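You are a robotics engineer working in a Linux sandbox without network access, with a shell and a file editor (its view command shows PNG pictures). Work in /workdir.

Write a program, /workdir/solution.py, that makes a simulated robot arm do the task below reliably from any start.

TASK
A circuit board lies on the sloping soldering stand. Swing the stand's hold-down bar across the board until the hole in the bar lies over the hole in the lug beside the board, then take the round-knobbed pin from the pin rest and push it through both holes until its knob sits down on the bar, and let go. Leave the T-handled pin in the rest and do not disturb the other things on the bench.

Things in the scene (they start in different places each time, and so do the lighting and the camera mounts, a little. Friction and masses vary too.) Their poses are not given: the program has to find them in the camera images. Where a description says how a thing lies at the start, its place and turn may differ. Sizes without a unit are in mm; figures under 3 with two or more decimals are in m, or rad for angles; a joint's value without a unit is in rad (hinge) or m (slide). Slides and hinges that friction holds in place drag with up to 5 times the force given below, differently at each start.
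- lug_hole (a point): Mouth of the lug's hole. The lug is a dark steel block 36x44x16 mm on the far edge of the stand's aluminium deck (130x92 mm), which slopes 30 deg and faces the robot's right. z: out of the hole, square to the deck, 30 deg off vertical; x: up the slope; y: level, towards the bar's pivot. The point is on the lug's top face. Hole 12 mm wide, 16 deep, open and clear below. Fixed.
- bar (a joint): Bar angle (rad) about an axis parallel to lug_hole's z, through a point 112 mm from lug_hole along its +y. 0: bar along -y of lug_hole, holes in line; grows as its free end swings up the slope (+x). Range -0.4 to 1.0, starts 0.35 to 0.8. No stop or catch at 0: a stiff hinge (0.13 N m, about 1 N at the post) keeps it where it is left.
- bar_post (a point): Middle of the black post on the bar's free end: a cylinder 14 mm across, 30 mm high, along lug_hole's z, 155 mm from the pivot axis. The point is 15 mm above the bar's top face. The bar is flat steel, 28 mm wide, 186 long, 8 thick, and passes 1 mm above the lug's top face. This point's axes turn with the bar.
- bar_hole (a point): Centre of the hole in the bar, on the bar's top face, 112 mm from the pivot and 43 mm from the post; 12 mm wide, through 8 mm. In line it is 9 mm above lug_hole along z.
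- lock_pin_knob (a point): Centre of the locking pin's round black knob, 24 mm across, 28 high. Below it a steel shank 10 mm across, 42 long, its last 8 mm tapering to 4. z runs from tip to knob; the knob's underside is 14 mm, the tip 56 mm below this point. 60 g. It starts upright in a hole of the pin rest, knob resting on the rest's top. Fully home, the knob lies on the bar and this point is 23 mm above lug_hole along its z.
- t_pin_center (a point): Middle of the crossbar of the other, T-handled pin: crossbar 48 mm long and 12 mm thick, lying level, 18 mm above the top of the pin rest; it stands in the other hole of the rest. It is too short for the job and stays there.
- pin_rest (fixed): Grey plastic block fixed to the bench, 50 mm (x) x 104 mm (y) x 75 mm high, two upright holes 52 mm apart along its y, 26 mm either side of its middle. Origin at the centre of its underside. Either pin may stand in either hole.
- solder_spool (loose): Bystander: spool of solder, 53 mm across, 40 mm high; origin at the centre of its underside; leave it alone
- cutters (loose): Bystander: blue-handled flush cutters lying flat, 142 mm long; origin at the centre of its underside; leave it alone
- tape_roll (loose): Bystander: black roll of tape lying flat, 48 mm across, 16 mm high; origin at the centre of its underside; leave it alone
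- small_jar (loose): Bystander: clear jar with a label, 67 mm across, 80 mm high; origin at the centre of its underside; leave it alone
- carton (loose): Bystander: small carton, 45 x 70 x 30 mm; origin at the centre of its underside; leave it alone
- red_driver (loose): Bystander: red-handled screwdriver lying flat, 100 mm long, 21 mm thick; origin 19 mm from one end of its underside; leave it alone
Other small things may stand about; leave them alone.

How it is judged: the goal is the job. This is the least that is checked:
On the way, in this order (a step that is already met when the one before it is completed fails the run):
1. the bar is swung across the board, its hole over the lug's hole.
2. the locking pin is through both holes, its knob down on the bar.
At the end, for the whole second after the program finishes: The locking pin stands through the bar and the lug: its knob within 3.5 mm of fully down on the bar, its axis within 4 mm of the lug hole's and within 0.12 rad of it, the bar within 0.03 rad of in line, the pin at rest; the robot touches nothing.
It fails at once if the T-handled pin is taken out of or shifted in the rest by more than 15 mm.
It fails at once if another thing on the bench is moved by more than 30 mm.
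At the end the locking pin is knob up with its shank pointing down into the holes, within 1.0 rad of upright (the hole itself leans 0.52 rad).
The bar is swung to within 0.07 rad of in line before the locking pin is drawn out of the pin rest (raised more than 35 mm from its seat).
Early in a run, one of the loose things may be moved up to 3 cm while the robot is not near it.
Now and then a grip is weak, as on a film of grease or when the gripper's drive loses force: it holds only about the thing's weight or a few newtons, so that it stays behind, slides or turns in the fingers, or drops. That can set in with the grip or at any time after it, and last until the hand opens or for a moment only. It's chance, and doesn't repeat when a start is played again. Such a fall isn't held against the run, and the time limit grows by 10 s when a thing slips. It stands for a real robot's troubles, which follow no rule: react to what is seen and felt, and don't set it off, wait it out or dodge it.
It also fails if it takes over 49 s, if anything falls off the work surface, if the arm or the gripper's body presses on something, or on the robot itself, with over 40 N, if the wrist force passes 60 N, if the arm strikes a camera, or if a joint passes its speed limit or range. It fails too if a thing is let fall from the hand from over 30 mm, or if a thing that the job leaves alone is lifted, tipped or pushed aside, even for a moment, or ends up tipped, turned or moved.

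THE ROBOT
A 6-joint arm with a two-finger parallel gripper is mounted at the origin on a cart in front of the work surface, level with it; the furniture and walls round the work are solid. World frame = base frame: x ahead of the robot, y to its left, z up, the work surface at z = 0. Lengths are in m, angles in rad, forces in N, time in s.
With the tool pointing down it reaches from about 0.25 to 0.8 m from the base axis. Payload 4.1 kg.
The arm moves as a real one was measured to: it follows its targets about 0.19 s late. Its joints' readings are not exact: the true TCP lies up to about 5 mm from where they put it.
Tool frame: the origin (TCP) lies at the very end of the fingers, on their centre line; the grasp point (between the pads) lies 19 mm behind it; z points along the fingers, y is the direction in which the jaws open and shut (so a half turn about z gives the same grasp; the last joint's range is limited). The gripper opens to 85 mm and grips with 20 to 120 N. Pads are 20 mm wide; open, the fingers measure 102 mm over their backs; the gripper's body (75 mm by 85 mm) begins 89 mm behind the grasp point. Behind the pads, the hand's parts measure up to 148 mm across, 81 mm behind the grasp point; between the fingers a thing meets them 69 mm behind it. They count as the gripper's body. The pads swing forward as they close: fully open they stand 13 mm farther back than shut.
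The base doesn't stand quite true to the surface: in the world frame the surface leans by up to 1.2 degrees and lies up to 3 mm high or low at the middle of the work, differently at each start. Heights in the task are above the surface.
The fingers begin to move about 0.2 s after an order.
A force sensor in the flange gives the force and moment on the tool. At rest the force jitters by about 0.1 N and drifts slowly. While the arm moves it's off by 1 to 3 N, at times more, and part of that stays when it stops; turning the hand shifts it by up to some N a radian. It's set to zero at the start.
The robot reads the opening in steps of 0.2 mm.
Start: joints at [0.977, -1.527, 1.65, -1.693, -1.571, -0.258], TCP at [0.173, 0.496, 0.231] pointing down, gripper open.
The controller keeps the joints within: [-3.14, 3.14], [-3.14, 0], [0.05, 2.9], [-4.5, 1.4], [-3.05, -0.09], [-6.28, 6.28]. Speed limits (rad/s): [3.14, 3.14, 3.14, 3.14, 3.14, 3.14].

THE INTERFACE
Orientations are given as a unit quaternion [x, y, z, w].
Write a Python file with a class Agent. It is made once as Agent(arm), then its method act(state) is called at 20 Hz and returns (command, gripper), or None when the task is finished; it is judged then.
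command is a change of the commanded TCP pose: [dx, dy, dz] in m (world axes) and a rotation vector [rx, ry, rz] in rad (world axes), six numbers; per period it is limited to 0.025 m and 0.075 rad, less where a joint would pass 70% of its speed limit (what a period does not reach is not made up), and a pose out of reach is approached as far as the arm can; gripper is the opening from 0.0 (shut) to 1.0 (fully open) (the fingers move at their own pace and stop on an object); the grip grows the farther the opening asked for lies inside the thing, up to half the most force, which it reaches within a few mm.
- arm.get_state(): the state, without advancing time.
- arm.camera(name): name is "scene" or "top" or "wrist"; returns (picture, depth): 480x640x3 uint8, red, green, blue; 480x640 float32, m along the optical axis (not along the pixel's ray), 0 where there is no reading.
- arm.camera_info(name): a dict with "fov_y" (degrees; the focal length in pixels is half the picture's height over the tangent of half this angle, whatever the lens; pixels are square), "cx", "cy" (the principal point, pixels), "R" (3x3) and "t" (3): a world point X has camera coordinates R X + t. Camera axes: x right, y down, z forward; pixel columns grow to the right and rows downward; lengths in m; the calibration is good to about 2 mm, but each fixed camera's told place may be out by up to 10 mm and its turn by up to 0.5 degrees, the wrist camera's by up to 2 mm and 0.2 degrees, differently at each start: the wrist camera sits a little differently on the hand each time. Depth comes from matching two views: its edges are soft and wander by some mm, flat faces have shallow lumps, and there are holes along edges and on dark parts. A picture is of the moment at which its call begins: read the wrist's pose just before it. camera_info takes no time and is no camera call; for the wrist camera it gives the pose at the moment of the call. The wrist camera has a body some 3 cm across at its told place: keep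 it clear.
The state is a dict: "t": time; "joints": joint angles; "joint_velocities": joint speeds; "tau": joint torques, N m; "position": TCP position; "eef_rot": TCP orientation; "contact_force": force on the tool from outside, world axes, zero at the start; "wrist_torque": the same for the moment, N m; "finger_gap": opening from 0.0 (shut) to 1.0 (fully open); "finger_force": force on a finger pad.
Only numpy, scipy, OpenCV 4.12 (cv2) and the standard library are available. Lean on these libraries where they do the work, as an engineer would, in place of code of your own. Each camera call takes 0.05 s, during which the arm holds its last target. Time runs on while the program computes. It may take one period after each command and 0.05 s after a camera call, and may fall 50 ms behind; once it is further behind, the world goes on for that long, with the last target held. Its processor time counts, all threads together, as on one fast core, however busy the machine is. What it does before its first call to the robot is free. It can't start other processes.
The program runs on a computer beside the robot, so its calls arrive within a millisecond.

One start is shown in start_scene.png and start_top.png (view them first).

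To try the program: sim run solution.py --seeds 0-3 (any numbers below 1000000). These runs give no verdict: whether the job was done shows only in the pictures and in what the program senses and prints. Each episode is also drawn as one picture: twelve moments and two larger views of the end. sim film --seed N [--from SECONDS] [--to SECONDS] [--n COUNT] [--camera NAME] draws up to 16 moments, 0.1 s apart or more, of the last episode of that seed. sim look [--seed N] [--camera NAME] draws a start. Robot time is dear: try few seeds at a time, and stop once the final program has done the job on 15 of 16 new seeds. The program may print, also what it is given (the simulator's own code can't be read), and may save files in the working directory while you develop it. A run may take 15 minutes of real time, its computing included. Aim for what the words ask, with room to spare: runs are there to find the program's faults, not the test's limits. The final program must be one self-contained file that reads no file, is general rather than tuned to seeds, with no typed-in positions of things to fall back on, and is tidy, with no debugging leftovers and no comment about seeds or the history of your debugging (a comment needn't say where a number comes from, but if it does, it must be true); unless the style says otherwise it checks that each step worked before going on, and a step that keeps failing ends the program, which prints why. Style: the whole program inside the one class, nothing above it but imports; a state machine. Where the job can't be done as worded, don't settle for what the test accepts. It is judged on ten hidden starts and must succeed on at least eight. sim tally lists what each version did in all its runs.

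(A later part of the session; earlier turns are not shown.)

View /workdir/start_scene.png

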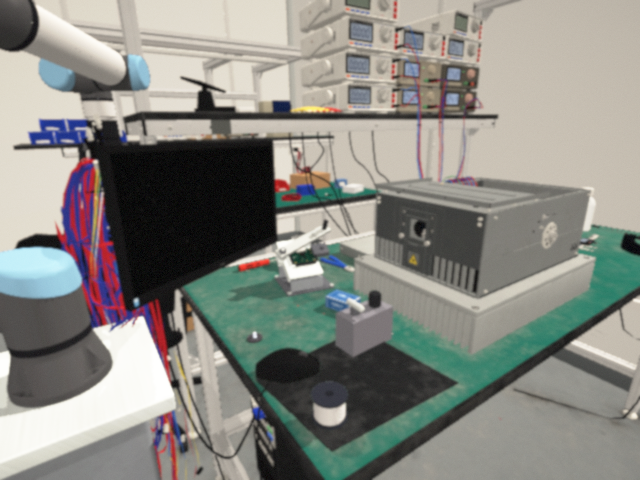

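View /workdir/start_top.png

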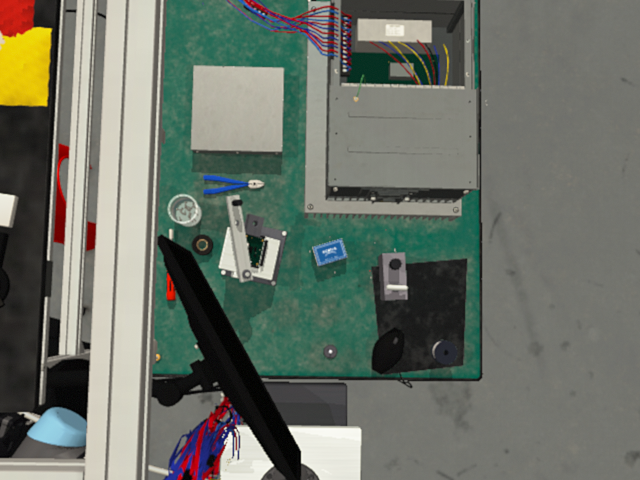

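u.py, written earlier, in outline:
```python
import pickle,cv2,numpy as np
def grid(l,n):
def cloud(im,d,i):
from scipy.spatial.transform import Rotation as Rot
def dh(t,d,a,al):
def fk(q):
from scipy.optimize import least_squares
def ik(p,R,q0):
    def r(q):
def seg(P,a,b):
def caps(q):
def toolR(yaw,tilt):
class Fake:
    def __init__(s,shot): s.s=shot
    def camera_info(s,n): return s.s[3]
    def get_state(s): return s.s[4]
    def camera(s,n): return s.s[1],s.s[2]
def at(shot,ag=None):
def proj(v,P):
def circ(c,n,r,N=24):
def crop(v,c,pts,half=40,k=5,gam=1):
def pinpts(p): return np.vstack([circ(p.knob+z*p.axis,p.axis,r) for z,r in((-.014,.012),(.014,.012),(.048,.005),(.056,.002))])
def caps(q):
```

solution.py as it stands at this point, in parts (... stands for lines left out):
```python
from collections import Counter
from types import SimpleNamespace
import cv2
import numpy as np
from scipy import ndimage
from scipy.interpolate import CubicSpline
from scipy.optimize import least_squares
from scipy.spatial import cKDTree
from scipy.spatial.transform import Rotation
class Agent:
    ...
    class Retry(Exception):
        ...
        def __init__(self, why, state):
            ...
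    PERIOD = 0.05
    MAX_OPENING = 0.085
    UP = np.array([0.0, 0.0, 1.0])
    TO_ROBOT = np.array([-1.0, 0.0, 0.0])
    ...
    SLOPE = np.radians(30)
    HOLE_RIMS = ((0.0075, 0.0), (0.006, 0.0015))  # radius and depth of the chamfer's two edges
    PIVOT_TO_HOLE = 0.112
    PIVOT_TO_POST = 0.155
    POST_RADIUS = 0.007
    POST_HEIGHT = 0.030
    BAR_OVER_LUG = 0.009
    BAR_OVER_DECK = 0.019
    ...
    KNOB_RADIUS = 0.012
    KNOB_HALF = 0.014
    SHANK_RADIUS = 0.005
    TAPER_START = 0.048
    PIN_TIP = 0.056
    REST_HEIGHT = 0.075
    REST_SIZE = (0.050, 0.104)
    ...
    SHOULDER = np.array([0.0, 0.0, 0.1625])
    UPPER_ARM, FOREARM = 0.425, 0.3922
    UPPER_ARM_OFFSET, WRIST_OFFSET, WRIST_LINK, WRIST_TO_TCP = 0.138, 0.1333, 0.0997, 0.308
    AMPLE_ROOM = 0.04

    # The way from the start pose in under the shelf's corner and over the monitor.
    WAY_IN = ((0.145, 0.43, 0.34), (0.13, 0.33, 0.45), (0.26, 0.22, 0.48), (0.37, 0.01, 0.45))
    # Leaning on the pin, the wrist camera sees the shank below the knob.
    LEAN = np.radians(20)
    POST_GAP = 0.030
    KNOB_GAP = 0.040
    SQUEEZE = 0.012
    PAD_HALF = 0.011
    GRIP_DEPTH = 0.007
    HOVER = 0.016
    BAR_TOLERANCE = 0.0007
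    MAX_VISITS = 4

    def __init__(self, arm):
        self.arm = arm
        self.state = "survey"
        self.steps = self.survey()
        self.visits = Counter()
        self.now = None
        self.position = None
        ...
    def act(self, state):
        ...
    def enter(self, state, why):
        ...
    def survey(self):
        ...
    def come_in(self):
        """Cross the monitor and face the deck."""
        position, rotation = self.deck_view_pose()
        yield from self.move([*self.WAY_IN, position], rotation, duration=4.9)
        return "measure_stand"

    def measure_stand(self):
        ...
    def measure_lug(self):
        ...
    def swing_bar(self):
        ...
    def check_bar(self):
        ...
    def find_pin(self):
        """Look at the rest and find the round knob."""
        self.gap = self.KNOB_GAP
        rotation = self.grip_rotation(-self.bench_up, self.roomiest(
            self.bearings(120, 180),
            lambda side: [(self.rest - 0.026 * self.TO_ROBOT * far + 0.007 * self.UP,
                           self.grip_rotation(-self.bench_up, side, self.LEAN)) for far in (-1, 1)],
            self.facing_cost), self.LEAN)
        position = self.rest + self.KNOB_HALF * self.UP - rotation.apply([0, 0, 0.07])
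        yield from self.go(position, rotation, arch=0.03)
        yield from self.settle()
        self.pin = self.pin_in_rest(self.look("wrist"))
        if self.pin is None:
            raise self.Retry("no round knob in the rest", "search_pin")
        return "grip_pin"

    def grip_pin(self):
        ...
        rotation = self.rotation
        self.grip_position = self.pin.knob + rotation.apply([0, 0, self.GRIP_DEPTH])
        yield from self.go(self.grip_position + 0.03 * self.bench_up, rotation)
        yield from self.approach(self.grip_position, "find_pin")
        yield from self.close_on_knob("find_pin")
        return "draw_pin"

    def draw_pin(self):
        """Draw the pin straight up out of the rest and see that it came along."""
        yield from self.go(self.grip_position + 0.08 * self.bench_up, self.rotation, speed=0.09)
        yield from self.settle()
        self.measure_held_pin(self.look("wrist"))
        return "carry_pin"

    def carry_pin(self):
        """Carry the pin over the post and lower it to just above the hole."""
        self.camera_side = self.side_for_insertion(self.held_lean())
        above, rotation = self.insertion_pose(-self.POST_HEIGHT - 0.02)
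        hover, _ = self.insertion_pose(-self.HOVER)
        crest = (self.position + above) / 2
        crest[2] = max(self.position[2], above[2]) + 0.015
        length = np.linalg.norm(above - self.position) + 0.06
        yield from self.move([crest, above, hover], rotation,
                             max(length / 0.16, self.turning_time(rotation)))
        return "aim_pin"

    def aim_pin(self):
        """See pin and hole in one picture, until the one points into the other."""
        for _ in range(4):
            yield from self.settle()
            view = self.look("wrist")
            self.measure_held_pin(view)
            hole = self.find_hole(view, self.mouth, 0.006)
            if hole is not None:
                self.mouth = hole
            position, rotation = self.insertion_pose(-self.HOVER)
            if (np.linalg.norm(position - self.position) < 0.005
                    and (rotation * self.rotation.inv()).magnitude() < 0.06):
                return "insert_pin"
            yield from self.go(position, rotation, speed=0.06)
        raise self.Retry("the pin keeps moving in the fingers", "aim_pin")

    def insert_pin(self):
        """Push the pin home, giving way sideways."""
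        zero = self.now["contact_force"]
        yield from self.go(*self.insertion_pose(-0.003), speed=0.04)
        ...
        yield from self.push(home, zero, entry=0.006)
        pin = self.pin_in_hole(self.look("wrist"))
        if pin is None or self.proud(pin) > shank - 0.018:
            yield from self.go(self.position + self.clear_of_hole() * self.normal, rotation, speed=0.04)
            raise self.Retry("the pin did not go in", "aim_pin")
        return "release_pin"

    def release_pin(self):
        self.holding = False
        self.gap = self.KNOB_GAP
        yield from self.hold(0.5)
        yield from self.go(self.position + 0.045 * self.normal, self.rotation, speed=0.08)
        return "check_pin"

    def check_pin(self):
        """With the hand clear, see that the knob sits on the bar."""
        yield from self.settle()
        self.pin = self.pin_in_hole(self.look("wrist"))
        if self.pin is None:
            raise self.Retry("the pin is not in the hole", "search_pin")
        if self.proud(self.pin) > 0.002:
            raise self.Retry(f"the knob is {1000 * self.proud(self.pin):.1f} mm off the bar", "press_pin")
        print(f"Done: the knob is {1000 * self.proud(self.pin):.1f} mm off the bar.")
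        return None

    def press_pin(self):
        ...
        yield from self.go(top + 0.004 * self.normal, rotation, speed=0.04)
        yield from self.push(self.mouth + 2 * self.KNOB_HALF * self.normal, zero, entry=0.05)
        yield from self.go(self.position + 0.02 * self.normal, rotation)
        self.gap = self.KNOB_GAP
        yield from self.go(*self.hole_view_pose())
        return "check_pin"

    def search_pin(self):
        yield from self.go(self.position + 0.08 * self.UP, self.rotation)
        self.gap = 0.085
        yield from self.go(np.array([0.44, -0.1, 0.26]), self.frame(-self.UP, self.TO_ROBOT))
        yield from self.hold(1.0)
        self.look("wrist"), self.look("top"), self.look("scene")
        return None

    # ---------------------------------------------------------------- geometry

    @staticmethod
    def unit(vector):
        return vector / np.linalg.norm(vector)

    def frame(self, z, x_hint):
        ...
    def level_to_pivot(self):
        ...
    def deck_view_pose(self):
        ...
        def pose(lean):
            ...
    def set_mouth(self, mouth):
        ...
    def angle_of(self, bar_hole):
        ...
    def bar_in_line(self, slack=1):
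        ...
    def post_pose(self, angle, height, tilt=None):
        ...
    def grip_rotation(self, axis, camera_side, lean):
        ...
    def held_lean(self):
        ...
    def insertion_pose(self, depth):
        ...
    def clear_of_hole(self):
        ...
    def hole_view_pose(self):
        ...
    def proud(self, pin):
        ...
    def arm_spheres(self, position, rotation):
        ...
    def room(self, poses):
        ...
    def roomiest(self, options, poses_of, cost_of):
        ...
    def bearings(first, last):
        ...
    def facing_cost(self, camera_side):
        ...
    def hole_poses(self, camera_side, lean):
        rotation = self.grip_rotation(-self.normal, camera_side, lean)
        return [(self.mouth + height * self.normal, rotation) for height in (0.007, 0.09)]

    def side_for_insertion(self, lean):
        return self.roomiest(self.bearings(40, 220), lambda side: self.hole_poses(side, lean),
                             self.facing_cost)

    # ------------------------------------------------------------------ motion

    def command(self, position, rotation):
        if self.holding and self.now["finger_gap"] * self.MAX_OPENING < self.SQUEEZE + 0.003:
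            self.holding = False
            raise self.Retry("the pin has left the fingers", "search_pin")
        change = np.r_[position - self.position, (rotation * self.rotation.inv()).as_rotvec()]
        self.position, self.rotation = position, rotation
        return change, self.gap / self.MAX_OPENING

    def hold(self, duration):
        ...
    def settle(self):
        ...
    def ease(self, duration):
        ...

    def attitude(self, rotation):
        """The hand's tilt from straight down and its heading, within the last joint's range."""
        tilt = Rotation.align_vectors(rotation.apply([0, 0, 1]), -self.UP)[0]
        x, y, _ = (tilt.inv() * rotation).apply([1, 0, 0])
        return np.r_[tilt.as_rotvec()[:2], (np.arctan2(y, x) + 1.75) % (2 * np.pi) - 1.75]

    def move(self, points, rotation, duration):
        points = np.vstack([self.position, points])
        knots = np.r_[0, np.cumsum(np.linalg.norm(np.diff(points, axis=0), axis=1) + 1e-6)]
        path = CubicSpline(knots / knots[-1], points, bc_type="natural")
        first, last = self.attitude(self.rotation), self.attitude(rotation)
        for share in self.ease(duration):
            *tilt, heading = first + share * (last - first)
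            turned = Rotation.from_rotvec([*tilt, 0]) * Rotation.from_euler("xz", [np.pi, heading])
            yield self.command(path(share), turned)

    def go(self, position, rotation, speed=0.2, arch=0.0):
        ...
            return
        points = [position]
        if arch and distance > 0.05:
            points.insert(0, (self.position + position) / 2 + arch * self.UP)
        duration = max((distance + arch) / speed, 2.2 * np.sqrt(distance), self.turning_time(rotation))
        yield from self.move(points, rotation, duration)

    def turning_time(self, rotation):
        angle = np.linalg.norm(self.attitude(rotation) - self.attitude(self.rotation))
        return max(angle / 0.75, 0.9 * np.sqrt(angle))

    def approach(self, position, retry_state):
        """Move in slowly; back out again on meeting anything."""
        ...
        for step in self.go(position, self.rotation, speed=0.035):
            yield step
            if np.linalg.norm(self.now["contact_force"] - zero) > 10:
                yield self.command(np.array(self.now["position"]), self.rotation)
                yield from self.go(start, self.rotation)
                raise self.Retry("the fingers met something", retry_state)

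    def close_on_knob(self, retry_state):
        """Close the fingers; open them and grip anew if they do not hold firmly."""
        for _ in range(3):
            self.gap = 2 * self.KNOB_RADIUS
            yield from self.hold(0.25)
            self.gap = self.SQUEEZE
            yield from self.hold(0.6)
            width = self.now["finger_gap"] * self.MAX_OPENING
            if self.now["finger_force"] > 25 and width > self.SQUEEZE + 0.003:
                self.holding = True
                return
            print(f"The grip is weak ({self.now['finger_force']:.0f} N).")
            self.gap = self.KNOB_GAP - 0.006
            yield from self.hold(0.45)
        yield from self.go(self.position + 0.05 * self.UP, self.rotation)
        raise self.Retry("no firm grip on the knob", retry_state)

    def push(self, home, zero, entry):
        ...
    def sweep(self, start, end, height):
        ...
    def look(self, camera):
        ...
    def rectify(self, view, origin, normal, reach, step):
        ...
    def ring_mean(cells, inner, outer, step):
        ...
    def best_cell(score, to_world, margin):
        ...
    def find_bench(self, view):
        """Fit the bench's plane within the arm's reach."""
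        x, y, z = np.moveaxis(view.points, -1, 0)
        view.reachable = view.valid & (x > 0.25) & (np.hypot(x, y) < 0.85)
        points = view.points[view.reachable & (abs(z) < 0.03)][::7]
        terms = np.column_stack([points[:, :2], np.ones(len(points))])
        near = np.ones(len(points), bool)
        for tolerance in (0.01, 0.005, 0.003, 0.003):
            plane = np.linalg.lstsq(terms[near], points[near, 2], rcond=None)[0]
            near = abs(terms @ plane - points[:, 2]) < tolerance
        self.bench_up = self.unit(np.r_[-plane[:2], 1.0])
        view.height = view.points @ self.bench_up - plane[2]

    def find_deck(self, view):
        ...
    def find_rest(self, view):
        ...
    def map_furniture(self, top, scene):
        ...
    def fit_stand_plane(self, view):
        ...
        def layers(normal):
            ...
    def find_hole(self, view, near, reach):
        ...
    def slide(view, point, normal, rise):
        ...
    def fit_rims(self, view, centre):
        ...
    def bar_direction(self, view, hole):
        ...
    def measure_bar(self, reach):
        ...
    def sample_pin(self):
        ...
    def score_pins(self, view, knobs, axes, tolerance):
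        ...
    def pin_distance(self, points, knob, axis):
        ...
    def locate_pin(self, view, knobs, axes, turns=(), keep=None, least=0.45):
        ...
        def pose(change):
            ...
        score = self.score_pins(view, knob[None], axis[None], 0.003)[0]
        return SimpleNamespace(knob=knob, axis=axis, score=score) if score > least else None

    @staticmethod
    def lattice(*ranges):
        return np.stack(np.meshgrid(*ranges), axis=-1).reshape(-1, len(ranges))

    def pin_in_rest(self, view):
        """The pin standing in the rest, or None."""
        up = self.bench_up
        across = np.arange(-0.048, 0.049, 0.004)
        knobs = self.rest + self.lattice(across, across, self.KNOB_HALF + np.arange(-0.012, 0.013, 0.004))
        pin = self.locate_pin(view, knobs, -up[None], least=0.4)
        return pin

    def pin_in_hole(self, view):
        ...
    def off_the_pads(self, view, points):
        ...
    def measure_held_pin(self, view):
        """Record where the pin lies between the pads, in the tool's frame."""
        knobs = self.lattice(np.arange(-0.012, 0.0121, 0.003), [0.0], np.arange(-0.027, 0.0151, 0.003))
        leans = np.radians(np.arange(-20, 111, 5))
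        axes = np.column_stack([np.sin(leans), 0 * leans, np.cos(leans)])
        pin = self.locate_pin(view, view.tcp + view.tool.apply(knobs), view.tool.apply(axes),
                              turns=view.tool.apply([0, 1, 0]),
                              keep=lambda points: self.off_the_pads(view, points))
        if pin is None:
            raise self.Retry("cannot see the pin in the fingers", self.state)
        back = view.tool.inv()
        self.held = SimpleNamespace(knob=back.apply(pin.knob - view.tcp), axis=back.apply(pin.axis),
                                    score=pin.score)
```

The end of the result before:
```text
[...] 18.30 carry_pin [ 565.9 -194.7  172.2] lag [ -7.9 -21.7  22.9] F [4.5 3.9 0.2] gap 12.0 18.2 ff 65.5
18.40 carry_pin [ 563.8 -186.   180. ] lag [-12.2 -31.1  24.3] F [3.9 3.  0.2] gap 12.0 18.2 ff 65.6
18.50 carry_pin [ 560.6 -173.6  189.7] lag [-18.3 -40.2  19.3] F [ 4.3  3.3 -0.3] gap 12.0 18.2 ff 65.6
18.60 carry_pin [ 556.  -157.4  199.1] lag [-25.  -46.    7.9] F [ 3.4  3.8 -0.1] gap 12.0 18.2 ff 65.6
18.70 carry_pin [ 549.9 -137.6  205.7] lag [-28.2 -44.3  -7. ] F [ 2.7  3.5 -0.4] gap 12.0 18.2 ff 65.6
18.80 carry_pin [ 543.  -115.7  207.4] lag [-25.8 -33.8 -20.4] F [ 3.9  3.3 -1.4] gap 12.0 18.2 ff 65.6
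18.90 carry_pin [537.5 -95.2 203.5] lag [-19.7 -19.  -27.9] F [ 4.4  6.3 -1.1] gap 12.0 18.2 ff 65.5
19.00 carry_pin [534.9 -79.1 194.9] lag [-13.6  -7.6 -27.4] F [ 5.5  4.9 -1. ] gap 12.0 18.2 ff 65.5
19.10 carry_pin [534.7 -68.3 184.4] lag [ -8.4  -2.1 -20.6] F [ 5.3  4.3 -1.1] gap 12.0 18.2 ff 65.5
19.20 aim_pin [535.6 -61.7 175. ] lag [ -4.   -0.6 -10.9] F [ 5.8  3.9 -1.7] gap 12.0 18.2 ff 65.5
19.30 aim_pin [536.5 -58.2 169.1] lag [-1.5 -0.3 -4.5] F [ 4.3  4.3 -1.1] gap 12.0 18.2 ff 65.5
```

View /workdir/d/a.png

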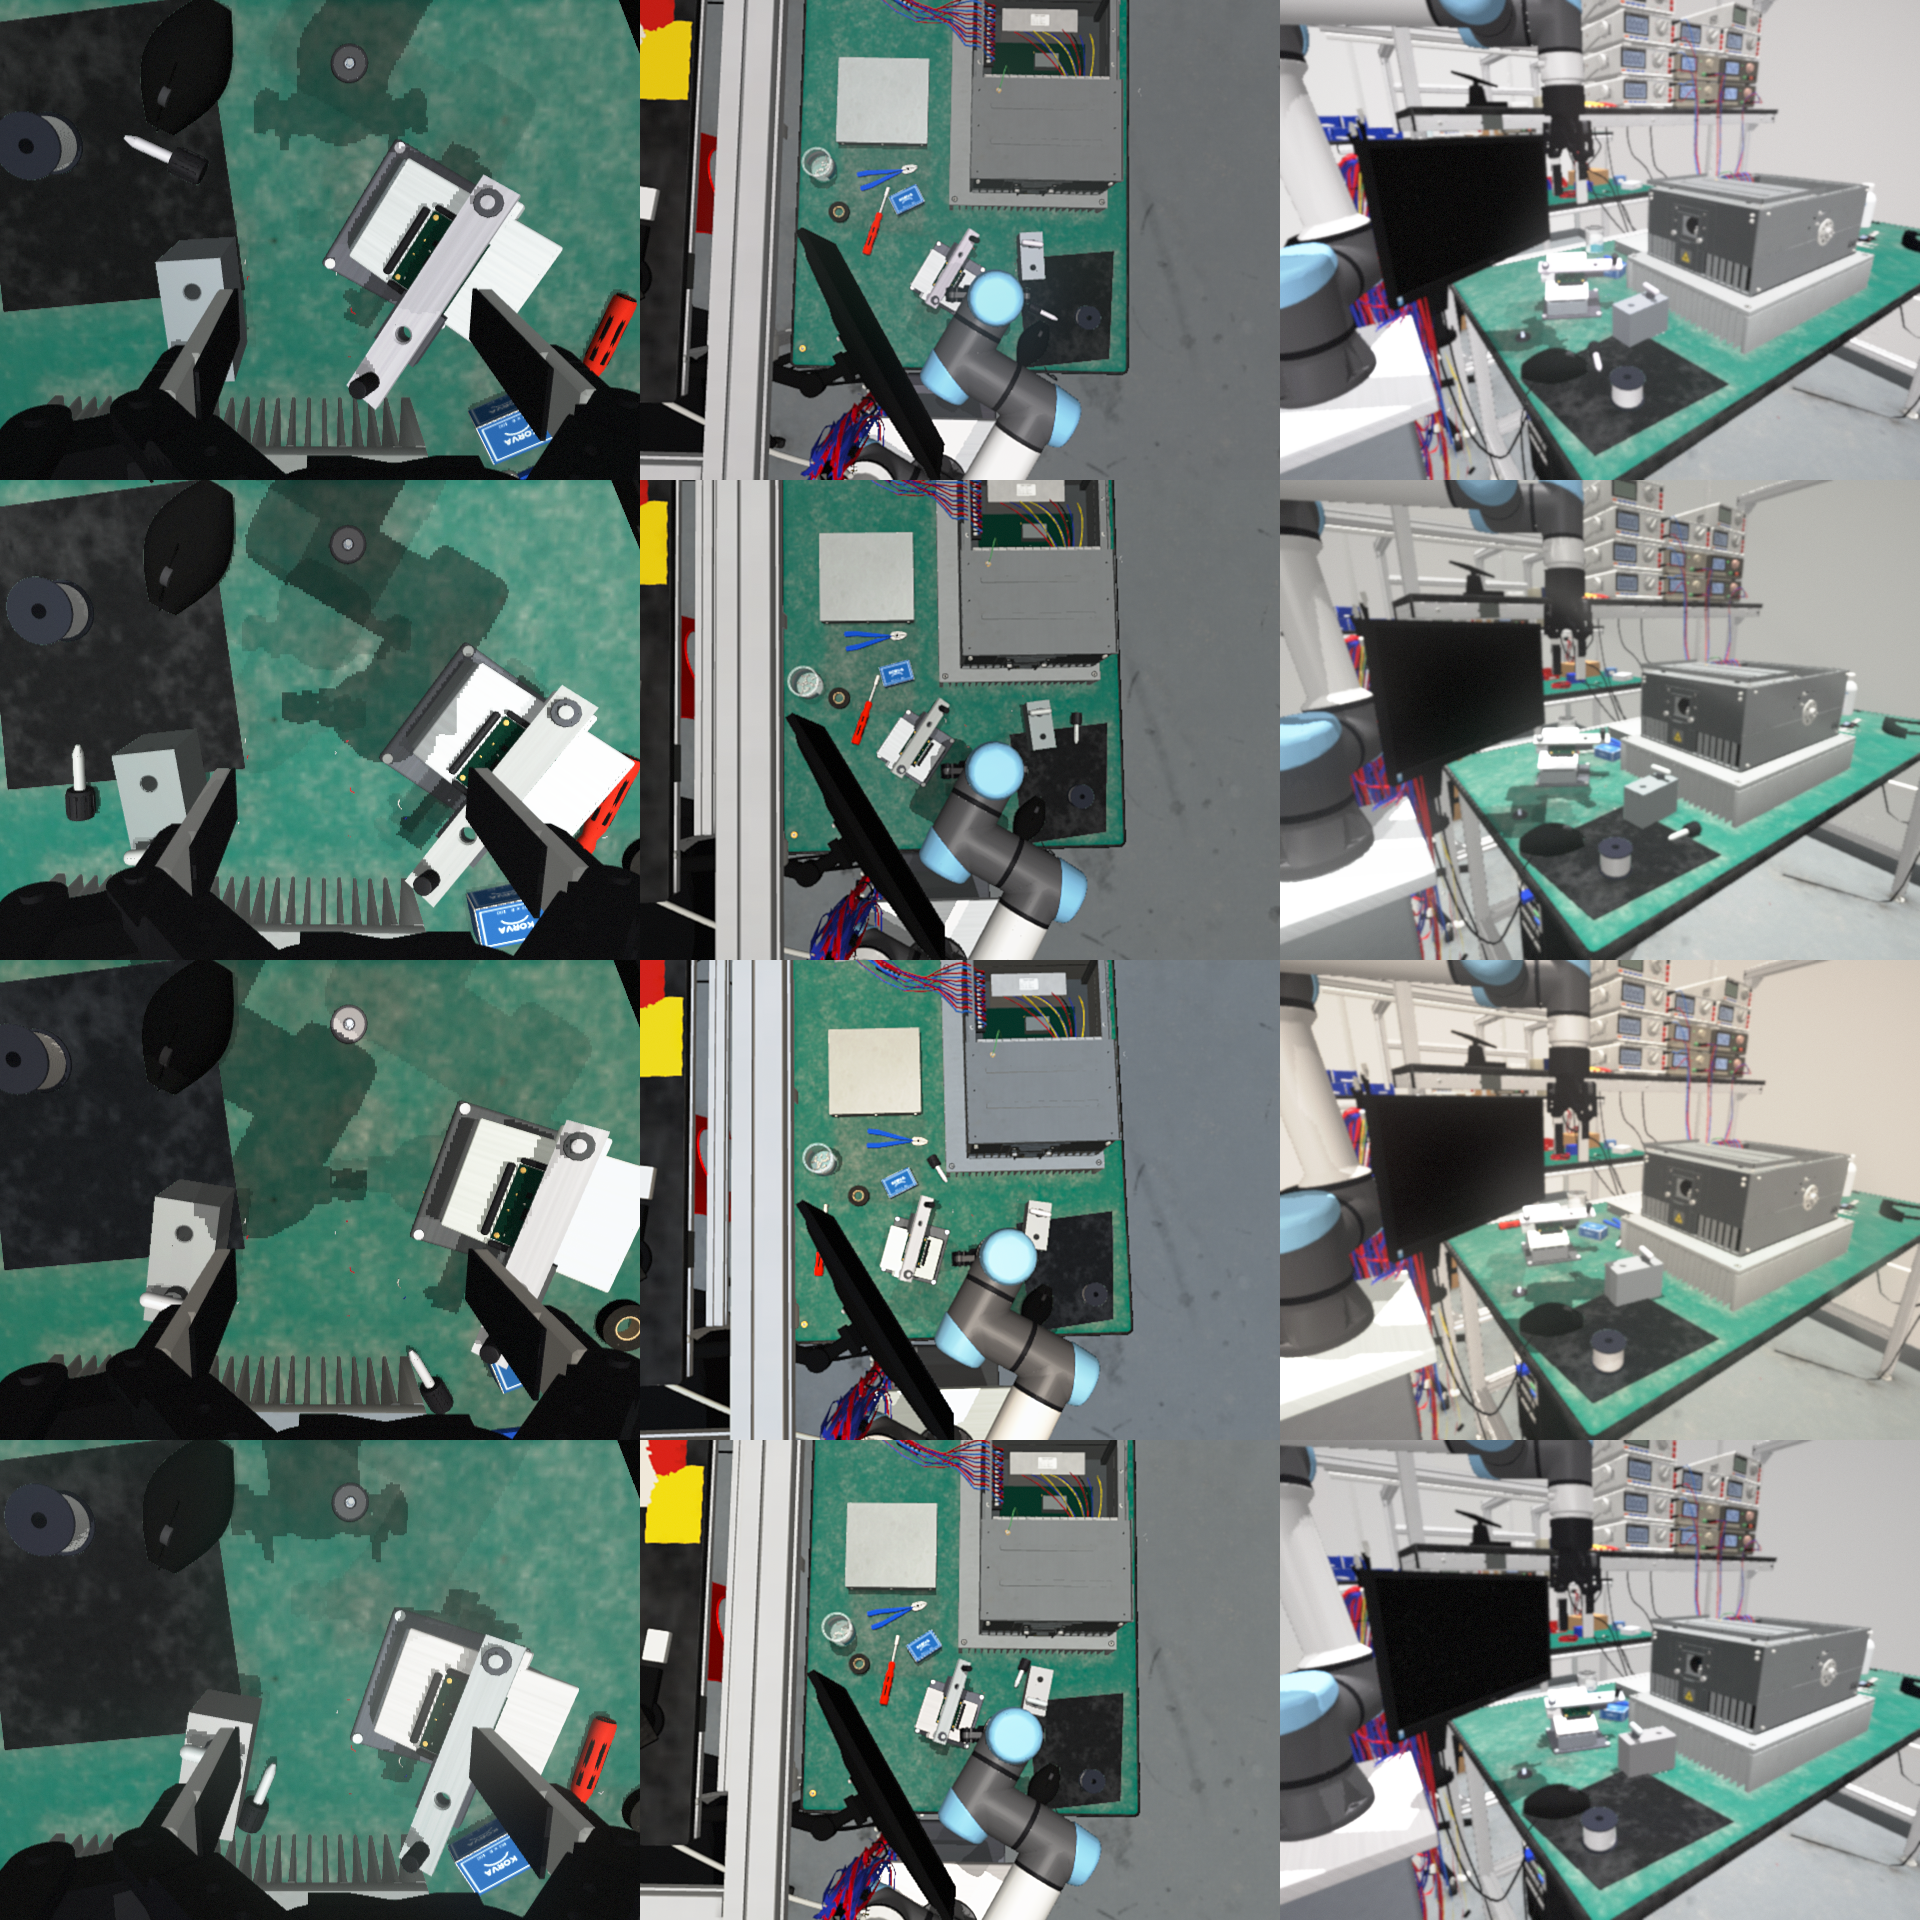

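```bash
cd /workdir; python3 - <<'E'
s=open('solution.py').read()
def rep(a,b,n=1):
    global s
    assert a in s,a
    s=s.replace(a,b,n)
def between(a,b,new):
    global s
    i=s.index(a);j=s.index(b,i);s=s[:i]+new+s[j:]
rep("MAX_VISITS = 4","MAX_VISITS = 5")
rep("    HOVER = 0.016\n","    HOVER = 0.016\n    FIRM_GRIP = 25.0\n    STEEPEST_LEAN = np.radians(66)\n    LYING_DIP = np.radians(13)\n")
rep("        yield from self.go(position, rotation, arch=0.03)\n","        yield from self.travel(position, rotation)\n")
between("    def draw_pin","    def aim_pin",'''    def draw_pin(self):
        """Draw the pin straight up out of the rest and see that it is held well."""
        may_redo = self.visits["set_pin_back"] < 2
        for step in self.go(self.grip_position + 0.08 * self.bench_up, self.rotation, speed=0.09):
            yield step
            if may_redo and self.now["finger_force"] < self.FIRM_GRIP:
                raise self.Retry("the grip has gone weak", "set_pin_back")
        yield from self.settle()
        self.measure_held_pin(self.look("wrist"))
        slid = abs(self.held.knob[2] + self.GRIP_DEPTH) > 0.0035
        if may_redo and (slid or self.now["finger_force"] < self.FIRM_GRIP):
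            raise self.Retry("the pin is slipping", "set_pin_back")
        return "carry_pin"

    def set_pin_back(self):
        """Lower a badly held pin into the rest and let go, to grip it anew."""
        yield from self.go(self.grip_position + 0.024 * self.bench_up, self.rotation, speed=0.07)
        yield from self.settle()
        pin = self.pin_in_rest(self.look("wrist"), highest=0.036)
        if pin is not None:
            left = np.clip((pin.knob - self.pin.knob) @ self.bench_up - 0.003, 0, 0.024)
            yield from self.go(self.position - left * self.bench_up, self.rotation, speed=0.04)
        yield from self.let_go()
        yield from self.go(self.grip_position + 0.04 * self.bench_up, self.rotation)
        return "find_pin"

    def carry_pin(self):
        """Carry the pin over the post and lower it to just above the hole."""
        self.camera_side = self.side_for_insertion(self.held_lean())
        yield from self.travel(*self.insertion_pose(-self.POST_HEIGHT - 0.02))
        yield from self.go(*self.insertion_pose(-self.HOVER))
        return "aim_pin"

''')
between("    def release_pin","    def check_pin",'''    def release_pin(self):
        yield from self.let_go()
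        yield from self.go(self.position + 0.045 * self.normal, self.rotation, speed=0.08)
        return "check_pin"

''')
between("    def search_pin","    # ---------------------------------------------------------------- geometry",'''    def lost_pin(self):
        """The fingers are empty: look first where the pin may simply have stayed."""
        yield from self.let_go()
        from_hole = self.stand.inv().apply(self.position - self.mouth)
        if np.hypot(*from_hole[:2]) < 0.03:
            yield from self.go(self.position + max(0.02, 0.075 - from_hole[2]) * self.normal, self.rotation)
            return "check_pin"
        if np.linalg.norm((self.position - self.rest)[:2]) < 0.05:
            yield from self.rise_to(self.rest[2] + 0.07)
            return "find_pin"
        return "search_pin"

    def search_pin(self):
        """Look down on the bench from one place after another for the fallen pin."""
        self.gap = self.MAX_OPENING
        yield from self.rise_to(self.travel_height())
        rotation = self.frame(-self.UP, self.TO_ROBOT)
        middle = (self.rest + self.mouth) / 2
        self.surroundings = []
        for offset in ((-0.02, 0), (0.1, 0.03), (0.13, 0.18), (-0.1, -0.1), (0.04, -0.12), (-0.12, 0.03)):
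            position = middle + [*offset, 0.23]
            if self.room([(position, rotation)]) < 0.01:
                continue
            yield from self.travel(position, rotation)
            yield from self.settle()
            view = self.look("wrist")
            self.note_surroundings(view)
            self.pin = self.fallen_pin(view)
            if self.pin is not None:
                return "grip_fallen_pin"
        near_rest = self.visits["search_pin"] % 2
        yield from self.travel(*self.hole_view_pose())
        raise self.Retry("the pin is not on the bench", "find_pin" if near_rest else "check_pin")

    def grip_fallen_pin(self):
        """Grip the lying pin by its knob, from a side on which the hand has room."""
        self.gap = self.NARROW_GAP
        for _ in range(3):
            position, rotation = self.plan_fallen_grip()
            ready = position + 0.02 * self.UP - rotation.apply([0, 0, 0.03])
            if (np.linalg.norm(ready - self.position) < 0.012
                    and (rotation * self.rotation.inv()).magnitude() < 0.25):
                break
            yield from self.fly_to(ready, rotation)
            yield from self.settle()
            view = self.look("wrist")
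            self.note_surroundings(view)
            self.pin = self.fallen_pin(view, near=self.pin.knob)
            if self.pin is None:
                raise self.Retry("the fallen pin is not where it was", "search_pin")
        else:
            raise self.Retry("the fallen pin keeps moving", "search_pin")
        yield from self.go(position + 0.024 * self.UP, rotation)
        yield from self.approach(position, "search_pin")
        yield from self.close_on_knob("search_pin")
        return "lift_fallen_pin"

    def lift_fallen_pin(self):
        yield from self.rise_to(self.travel_height())
        yield from self.settle()
        self.measure_held_pin(self.look("wrist"))
        return "carry_pin" if self.can_insert(self.held_lean()) else "turn_pin"

    def turn_pin(self):
        """Lay the pin on a clear spot, pointing so that it can be gripped for the hole."""
        laid, position, rotation = self.plan_laying()
        yield from self.fly_to(position + 0.005 * self.UP, rotation)
        yield from self.settle()
        zero = self.now["contact_force"]
        for _ in range(22):
            if (self.now["contact_force"] - zero)[2] > 2.5:
                break
            yield self.command(self.position - 0.0004 * self.UP, rotation)
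        yield from self.let_go(self.NARROW_GAP)
        yield from self.go(self.position + 0.04 * self.UP, rotation)
        self.pin = laid
        return "grip_fallen_pin"

''')
rep("    SQUEEZE = 0.012\n","    NARROW_GAP = 0.035\n    SQUEEZE = 0.012\n")
rep('''"the pin has left the fingers", "search_pin")''','''"the pin has left the fingers", "lost_pin")''')
rep('''    # ------------------------------------------------------------------ motion
''','''    def can_insert(self, lean):
        return (lean < self.STEEPEST_LEAN
                and self.room(self.hole_poses(self.side_for_insertion(lean), lean)) > 0.01)

    def travel_height(self):
        """A height at which the fingers and a held pin pass over the post and the rest."""
        return self.mouth[2] + self.POST_HEIGHT + self.PIN_TIP

    def hand_room(self, position, rotation, clutter):
        """The least distance of the hand, narrowly open, from the things on the bench."""
        arm = self.arm_spheres(position, rotation)
        if arm is None:
            return -1.0
        half = self.NARROW_GAP / 2
        pads = self.lattice([-0.007, 0.0, 0.007], [half + 0.004], [-0.005, -0.014, -0.023, -0.032], [0.004])
        finger = np.vstack([pads, [0, half + 0.012, -0.05, 0.015], [0, half + 0.02, -0.075, 0.02]])
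        fingers = np.vstack([finger, finger * [1, -1, 1, 1]])
        centres = np.vstack([position + rotation.apply(fingers[:, :3]), arm[0]])
        distances = clutter.query(centres, distance_upper_bound=0.07)[0]
        return (distances - np.r_[fingers[:, 3], arm[1]]).min()

    def lying_grip(self, pin, lean, roll):
        """The pose round a lying pin's knob, as deep as the surface under it allows."""
        side = Rotation.from_rotvec(roll * pin.axis).apply(self.UP)
        rotation = self.grip_rotation(pin.axis, side, lean)
        x, y, z = abs(rotation.inv().apply(self.bench_up))
        spare = self.KNOB_RADIUS - 0.001 - self.PAD_HALF * x - (self.NARROW_GAP / 2 + 0.005) * y
        depth = min(self.GRIP_DEPTH, spare / z)
        return (pin.knob + rotation.apply([0, 0, depth]), rotation) if depth > 0.003 else None

    def grip_merit(self, pose, clutter):
        """How safe a pose is, or -inf if the hand or the arm would touch something."""
        if pose is None:
            return -np.inf
        hand = self.hand_room(*pose, clutter)
        arm = self.room([pose]) if hand > 0 else -1.0
        return min(arm, 0.025) + 2 * min(hand, 0.007) if arm > 0.002 else -np.inf

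    def plan_fallen_grip(self):
        """The best grip on the lying pin; one that suits the hole is preferred."""
        clutter = self.clutter(self.pin)
        options = []
        for lean in np.radians(np.arange(35, 126, 7.5)):
            poses = [self.lying_grip(self.pin, lean, roll) for roll in np.radians([0, -10, 10, -18, 18])]
            merits = [self.grip_merit(pose, clutter) - 0.0005 * index for index, pose in enumerate(poses)]
            if max(merits) > -np.inf:
                bonus = 0.02 - 0.005 * lean if self.can_insert(lean + 0.03) else -0.003 * abs(lean - 1.4)
                options.append((max(merits) + bonus, poses[np.argmax(merits)]))
        if not options:
            raise self.Retry("the pin lies where the hand has no room to grip it", "search_pin")
        return max(options, key=lambda option: option[0])[1]

    def plan_laying(self):
        """Where to lay the held pin: its pose there, and the hand's."""
        clutter = self.clutter(self.pin)
        seen = np.vstack(self.surroundings)
        bench = seen[abs(self.over_bench(seen)) < 0.005]
        spots = bench[np.unique(np.rint(bench[:, :2] / 0.035), axis=0, return_index=True)[1]]
        spots = spots[clutter.query(spots + 0.01 * self.UP)[0] > 0.045]
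        distance = np.linalg.norm((spots - (self.rest + self.mouth) / 2)[:, :2], axis=1)
        options = []
        for spot in spots[np.argsort(distance)[:14]]:
            knob = spot + (0.0145 - self.over_bench(spot)) * self.UP
            for level in self.bearings(0, 359)[::2]:
                axis = np.cos(self.LYING_DIP) * level - np.sin(self.LYING_DIP) * self.bench_up
                if clutter.query(knob + 0.045 * axis)[0] < 0.025:
                    continue
                pin = SimpleNamespace(knob=knob, axis=axis)
                merit = self.grip_merit(self.lying_grip(pin, np.radians(50), 0.0), clutter)
                if merit > -np.inf:
                    rotation = self.grip_rotation(axis, self.UP, self.held_lean())
                    pose = knob - rotation.apply(self.held.knob), rotation
                    merit += self.grip_merit(pose, clutter) - 0.005 * self.turning_time(rotation)
                    options.append((merit, pin, *pose))
        best = max(options, key=lambda option: option[0], default=[-np.inf])
        if best[0] == -np.inf:
            raise self.Retry("no clear spot to lay the pin on", "turn_pin")
        return best[1:]

    # ------------------------------------------------------------------ motion
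''')
between("    def move(self, points","    def turning_time",'''    def path(self, points, rotation):
        """A smooth way through the points to the rotation, as a function of the share done."""
        points = np.vstack([self.position, points])
        knots = np.r_[0, np.cumsum(np.linalg.norm(np.diff(points, axis=0), axis=1) + 1e-6)]
        curve = CubicSpline(knots / knots[-1], points, bc_type="natural")
        first, last = self.attitude(self.rotation), self.attitude(rotation)

        def pose(share):
            *tilt, heading = first + share * (last - first)
            return curve(share), Rotation.from_rotvec([*tilt, 0]) * Rotation.from_euler("xz", [np.pi, heading])

        return pose

    def move(self, points, rotation, speed):
        """Move through the points at a mean speed, slower if the turn or a short way needs it."""
        length = np.linalg.norm(np.diff(np.vstack([self.position, points]), axis=0), axis=1).sum()
        pose = self.path(points, rotation)
        for share in self.ease(max(length / speed, 2.2 * np.sqrt(length), self.turning_time(rotation))):
            yield self.command(*pose(share))

    def go(self, position, rotation, speed=0.2):
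        yield from self.move([position], rotation, speed)

    def rise_to(self, height):
        if height > self.position[2]:
            yield from self.go(np.r_[self.position[:2], height], self.rotation, speed=0.14)

    def travel(self, position, rotation):
        """Move in an arch, the one that leaves the arm most room."""
        crest = np.r_[(self.position + position)[:2] / 2, max(self.position[2], position[2]) + 0.012]
        detour = self.roomiest(
            np.array([[0, 0, 0], [-0.05, 0, 0.03], [0, 0, 0.08], [-0.1, 0, 0.08], [0, -0.06, 0.04]]),
            lambda detour: map(self.path([crest + detour, position], rotation), (0.2, 0.4, 0.6, 0.8)),
            lambda detour: 0.15 * np.linalg.norm(detour))
        yield from self.move([crest + detour, position], rotation, 0.17)

    def fly_to(self, position, rotation):
        """Go to a low place from above, unless it is close by."""
        if np.linalg.norm(position - self.position) > 0.07 or self.turning_time(rotation) > 1.0:
            yield from self.rise_to(self.travel_height())
            yield from self.travel(np.r_[position[:2], max(position[2], self.travel_height())], rotation)
        yield from self.go(position, rotation, speed=0.14)

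''')
rep("rotation, duration=4.9)","rotation, speed=0.21)")
rep('''    def close_on_knob''','''    def let_go(self, gap=KNOB_GAP):
        self.holding = False
        self.gap = gap
        yield from self.hold(0.5)

    def close_on_knob''')
rep('''self.now["finger_force"] > 25''','''self.now["finger_force"] > self.FIRM_GRIP''')
rep('''            self.gap = self.KNOB_GAP - 0.006
            yield from self.hold(0.45)
''','''            yield from self.let_go(self.NARROW_GAP)
''')
rep('''        view.height = view.points @ self.bench_up - plane[2]
''','''        self.bench_level = plane[2]
        view.height = self.over_bench(view.points)

    def over_bench(self, points):
        return points @ self.bench_up - self.bench_level
''')
rep('''    def pin_in_rest(self, view):''','''    def pin_in_rest(self, view, highest=0.012):''')
rep('''np.arange(-0.012, 0.013, 0.004))
        pin = self.locate_pin(view, knobs, -up[None], least=0.4)
        return pin
''','''np.arange(-0.012, highest + 0.001, 0.004))
        return self.locate_pin(view, knobs, -up[None], least=0.4,
                               keep=lambda points: self.off_the_pads(view, points))
''')
rep("np.arange(-0.027, 0.0151, 0.003)","np.arange(-0.033, 0.0151, 0.003)")
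rep("np.arange(-20, 111, 5)","np.arange(-30, 136, 5)")
s+='''
    def scenery(self, view, stride):
        """The view's sound points, without the hand's own, and which of them are dark."""
        smooth = cv2.morphologyEx(np.where(view.valid, view.depth, cv2.dilate(view.depth, None)),
                                  cv2.MORPH_GRADIENT, np.ones((3, 3))) < 0.012
        sound = (view.valid & smooth)[::stride, ::stride]
        points, dark = view.points[::stride, ::stride][sound], view.dark[::stride, ::stride][sound]
        beyond = (points - view.tcp) @ view.tool.apply([0, 0, 1]) > 0.004
        return points[beyond], dark[beyond]

    def note_surroundings(self, view):
        """Keep what the view shows of the bench, levelling the bench's height on it."""
        points, _ = self.scenery(view, 3)
        height = self.over_bench(points)
        if (abs(height) < 0.015).sum() > 500:
            self.bench_level += np.median(height[abs(height) < 0.015])
        self.surroundings.append(points)

    def clutter(self, pin):
        """A search tree of the things seen on the bench, solid below their tops, but for the pin."""
        for index, points in enumerate(self.surroundings):
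            flat = points - np.outer(self.over_bench(points) - self.over_bench(pin.knob), self.UP)
            own = (np.minimum(self.pin_distance(points, pin.knob, pin.axis),
                              self.pin_distance(flat, pin.knob, pin.axis)) < 0.005)
            self.surroundings[index] = points[~(own & (points[:, 2] < pin.knob[2] + 0.02))]
        points = np.vstack(self.surroundings)
        points = points[(self.over_bench(points) > 0.007) & (points[:, 2] < 0.3)]
        cell = 0.004
        points = points[np.argsort(-points[:, 2])]
        keys = np.rint(points[:, :2] / cell) @ [1000, 1]
        tops = points[np.unique(keys, return_index=True)[1]]
        solid = np.vstack([tops - depth * self.UP for depth in np.arange(0, 0.12, 0.007)])
        return cKDTree(solid[self.over_bench(solid) > 0.003], balanced_tree=False)

    def fallen_pin(self, view, near=None):
        """The pin lying anywhere in the view, or near a place; None if it is not there."""
        points, dark = self.scenery(view, 2)
        height = self.over_bench(points)
        points = points[dark & (height > 0.017) & (height < 0.14)]
        if near is not None:
            points = points[np.linalg.norm(points - near, axis=1) < 0.06]
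        points = points[np.unique(np.rint(points / 0.006), axis=0, return_index=True)[1]]
        if len(points) == 0:
            return None
        rays = points - view.eye
        knobs = points + 0.011 * rays / np.linalg.norm(rays, axis=1)[:, None]
        level = self.bearings(0, 359)
        axes = np.vstack([np.cos(dip) * level[first::2] - np.sin(dip) * self.UP
                          for first, dip in ((0, 0.05), (1, self.LYING_DIP))])
        scores = np.column_stack([self.score_pins(view, knobs, np.tile(axis, (len(knobs), 1)), 0.005)
                                  for axis in axes]).max(axis=1)
        found = []
        for _ in range(4):
            best = knobs[scores.argmax()]
            scores[np.linalg.norm(knobs - best, axis=1) < 0.02] = -1
            around = best + self.lattice(*[[-0.004, 0, 0.004]] * 3)
            dips = np.vstack([np.cos(dip) * level - np.sin(dip) * self.UP for dip in (-0.3, 0, 0.23, 0.5)])
            pin = self.locate_pin(view, around, dips, turns=np.eye(3), least=0.55,
                                  keep=lambda points: self.over_bench(points) > 0.004)
            if pin is not None and self.stands_alone(view, pin):
                found.append(pin)
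        return max(found, key=lambda pin: pin.score, default=None)

    def stands_alone(self, view, pin):
        """Whether the camera sees past the shank on either side, as it does not on a bulky thing."""
        sideways = self.unit(np.cross(pin.axis, view.eye - pin.knob))
        spots = pin.knob + self.lattice(np.linspace(0.021, 0.036, 5), [-0.01, 0.01]) @ [pin.axis, sideways]
        u, v, depth = view.projection @ np.column_stack([spots, np.ones(len(spots))]).T
        seen = ndimage.map_coordinates(view.depth, [v / depth, u / depth], order=0)
        return np.mean((seen == 0) | (seen > depth)) >= 0.5
'''
open('solution.py','w').write(s)
E
cat > t7.py <<'E'
from u import *
import time
L=[]
for f in ['218072710_1923','218072630_1924','218072793_1928','218072706_1926']:
    S,log=pickle.load(open(f'd/run_{f}.pkl','rb'))
    ag,v=at(S[0]);ag.find_bench(v);bl=ag.bench_level
    ag,v=at(S[-3]);ag.bench_level=bl;ag.surroundings=[];t=time.time();ag.note_surroundings(v);p=ag.pin=ag.fallen_pin(v);print(p,time.time()-t)
    if p is None: continue
    print('height',ag.over_bench(p.knob),'dip',np.degrees(np.arcsin(-p.axis@ag.bench_up)))
    L.append(crop(v,p.knob+.02*p.axis,pinpts(p),60,4,.6))
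    t=time.time()
    try:
        pos,R=ag.plan_fallen_grip();a=R.inv().apply(p.axis);lean=np.arctan2(a[0],a[2]);print(pos,np.degrees(ag.attitude(R)),'lean',np.degrees(lean),ag.room([(pos,R)]),ag.hand_room(pos,R,ag.clutter(p)),time.time()-t)
        ag.held.axis=a;ag.held.knob=R.inv().apply(p.knob-pos);ag.rotation=R;t=time.time()
        l,pos,R=ag.plan_laying();print('lay',l,np.degrees(ag.attitude(R)),time.time()-t)
        ag.pin=l;pos,R=ag.plan_fallen_grip();a=R.inv().apply(l.axis);print('regrip lean',np.degrees(np.arctan2(a[0],a[2])),ag.room([(pos,R)]))
    except ag.Retry as e: print(e)
    for s in S[2:8]:
        _,v=at(s[:6],ag);print('neg',ag.fallen_pin(v),end=' ')
    print()
cv2.imwrite('d/a.png',grid(L,4))
E
python3 t7.py
```

View /workdir/d/a.png

```text
namespace(knob=array([ 0.4059, -0.2226,  0.0238]), axis=array([-0.4282, -0.9036, -0.0108]), score=np.float64(0.898476608182196)) 0.12268900871276855
height 0.013220477518961726 dip 1.1711608511147569
[ 0.4054 -0.2236  0.0169] [ -8.4774   4.0176 244.6431] lean 79.99999999999999 0.038915245023588875 0.007808677934657534 0.039946556091308594
lay namespace(knob=array([ 0.4389, -0.1205,  0.0242]), axis=array([-0.4903, -0.8447, -0.2249])) [  2.5671  -1.4901 239.866 ] 0.2047874927520752
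regrip lean 49.99999999999999 0.04
neg None neg None neg None neg namespace(knob=array([0.7928, 0.2084, 0.0178]), axis=array([-0.1726, -0.9045,  0.3899]), score=np.float64(0.7023882038225049)) neg namespace(knob=array([ 0.4575, -0.0306,  0.0686]), axis=array([-0.516 , -0.7623, -0.3907]), score=np.float64(0.5556198248690029)) neg None 
namespace(knob=array([ 0.5537, -0.3353,  0.0092]), axis=array([-0.9985,  0.0507, -0.0192]), score=np.float64(0.8049803244072801)) 0.1221621036529541
height 0.007853794294867471 dip 0.1899171680929291
the pin lies where the hand has no room to grip it
neg None neg namespace(knob=array([0.4783, 0.0327, 0.0685]), axis=array([-0.7638,  0.6455, -0.0014]), score=np.float64(0.6442723003732044)) neg None neg None neg namespace(knob=array([0.473 , 0.0326, 0.066 ]), axis=array([-0.8406,  0.5389, -0.0547]), score=np.float64(0.6221822627786988)) neg namespace(knob=array([ 0.3425, -0.2267,  0.0254]), axis=array([-0.9334,  0.3393, -0.1172]), score=np.float64(0.6091863044785145)) 
None 0.11597895622253418
namespace(knob=array([ 0.603 , -0.1766,  0.0149]), axis=array([-0.9143,  0.4051,  0.0088]), score=np.float64(0.7813568356630958)) 0.11725759506225586
height 0.0077915749967311775 dip -0.09262319939067076
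the pin lies where the hand has no room to grip it
neg None neg namespace(knob=array([ 0.5033, -0.01  ,  0.0716]), axis=array([-0.9717, -0.1599, -0.1736]), score=np.float64(0.6728926026038529)) neg None neg namespace(knob=array([0.79  , 0.112 , 0.0231]), axis=array([-0.1393, -0.9656,  0.2196]), score=np.float64(0.590108304344484)) neg None neg None
```

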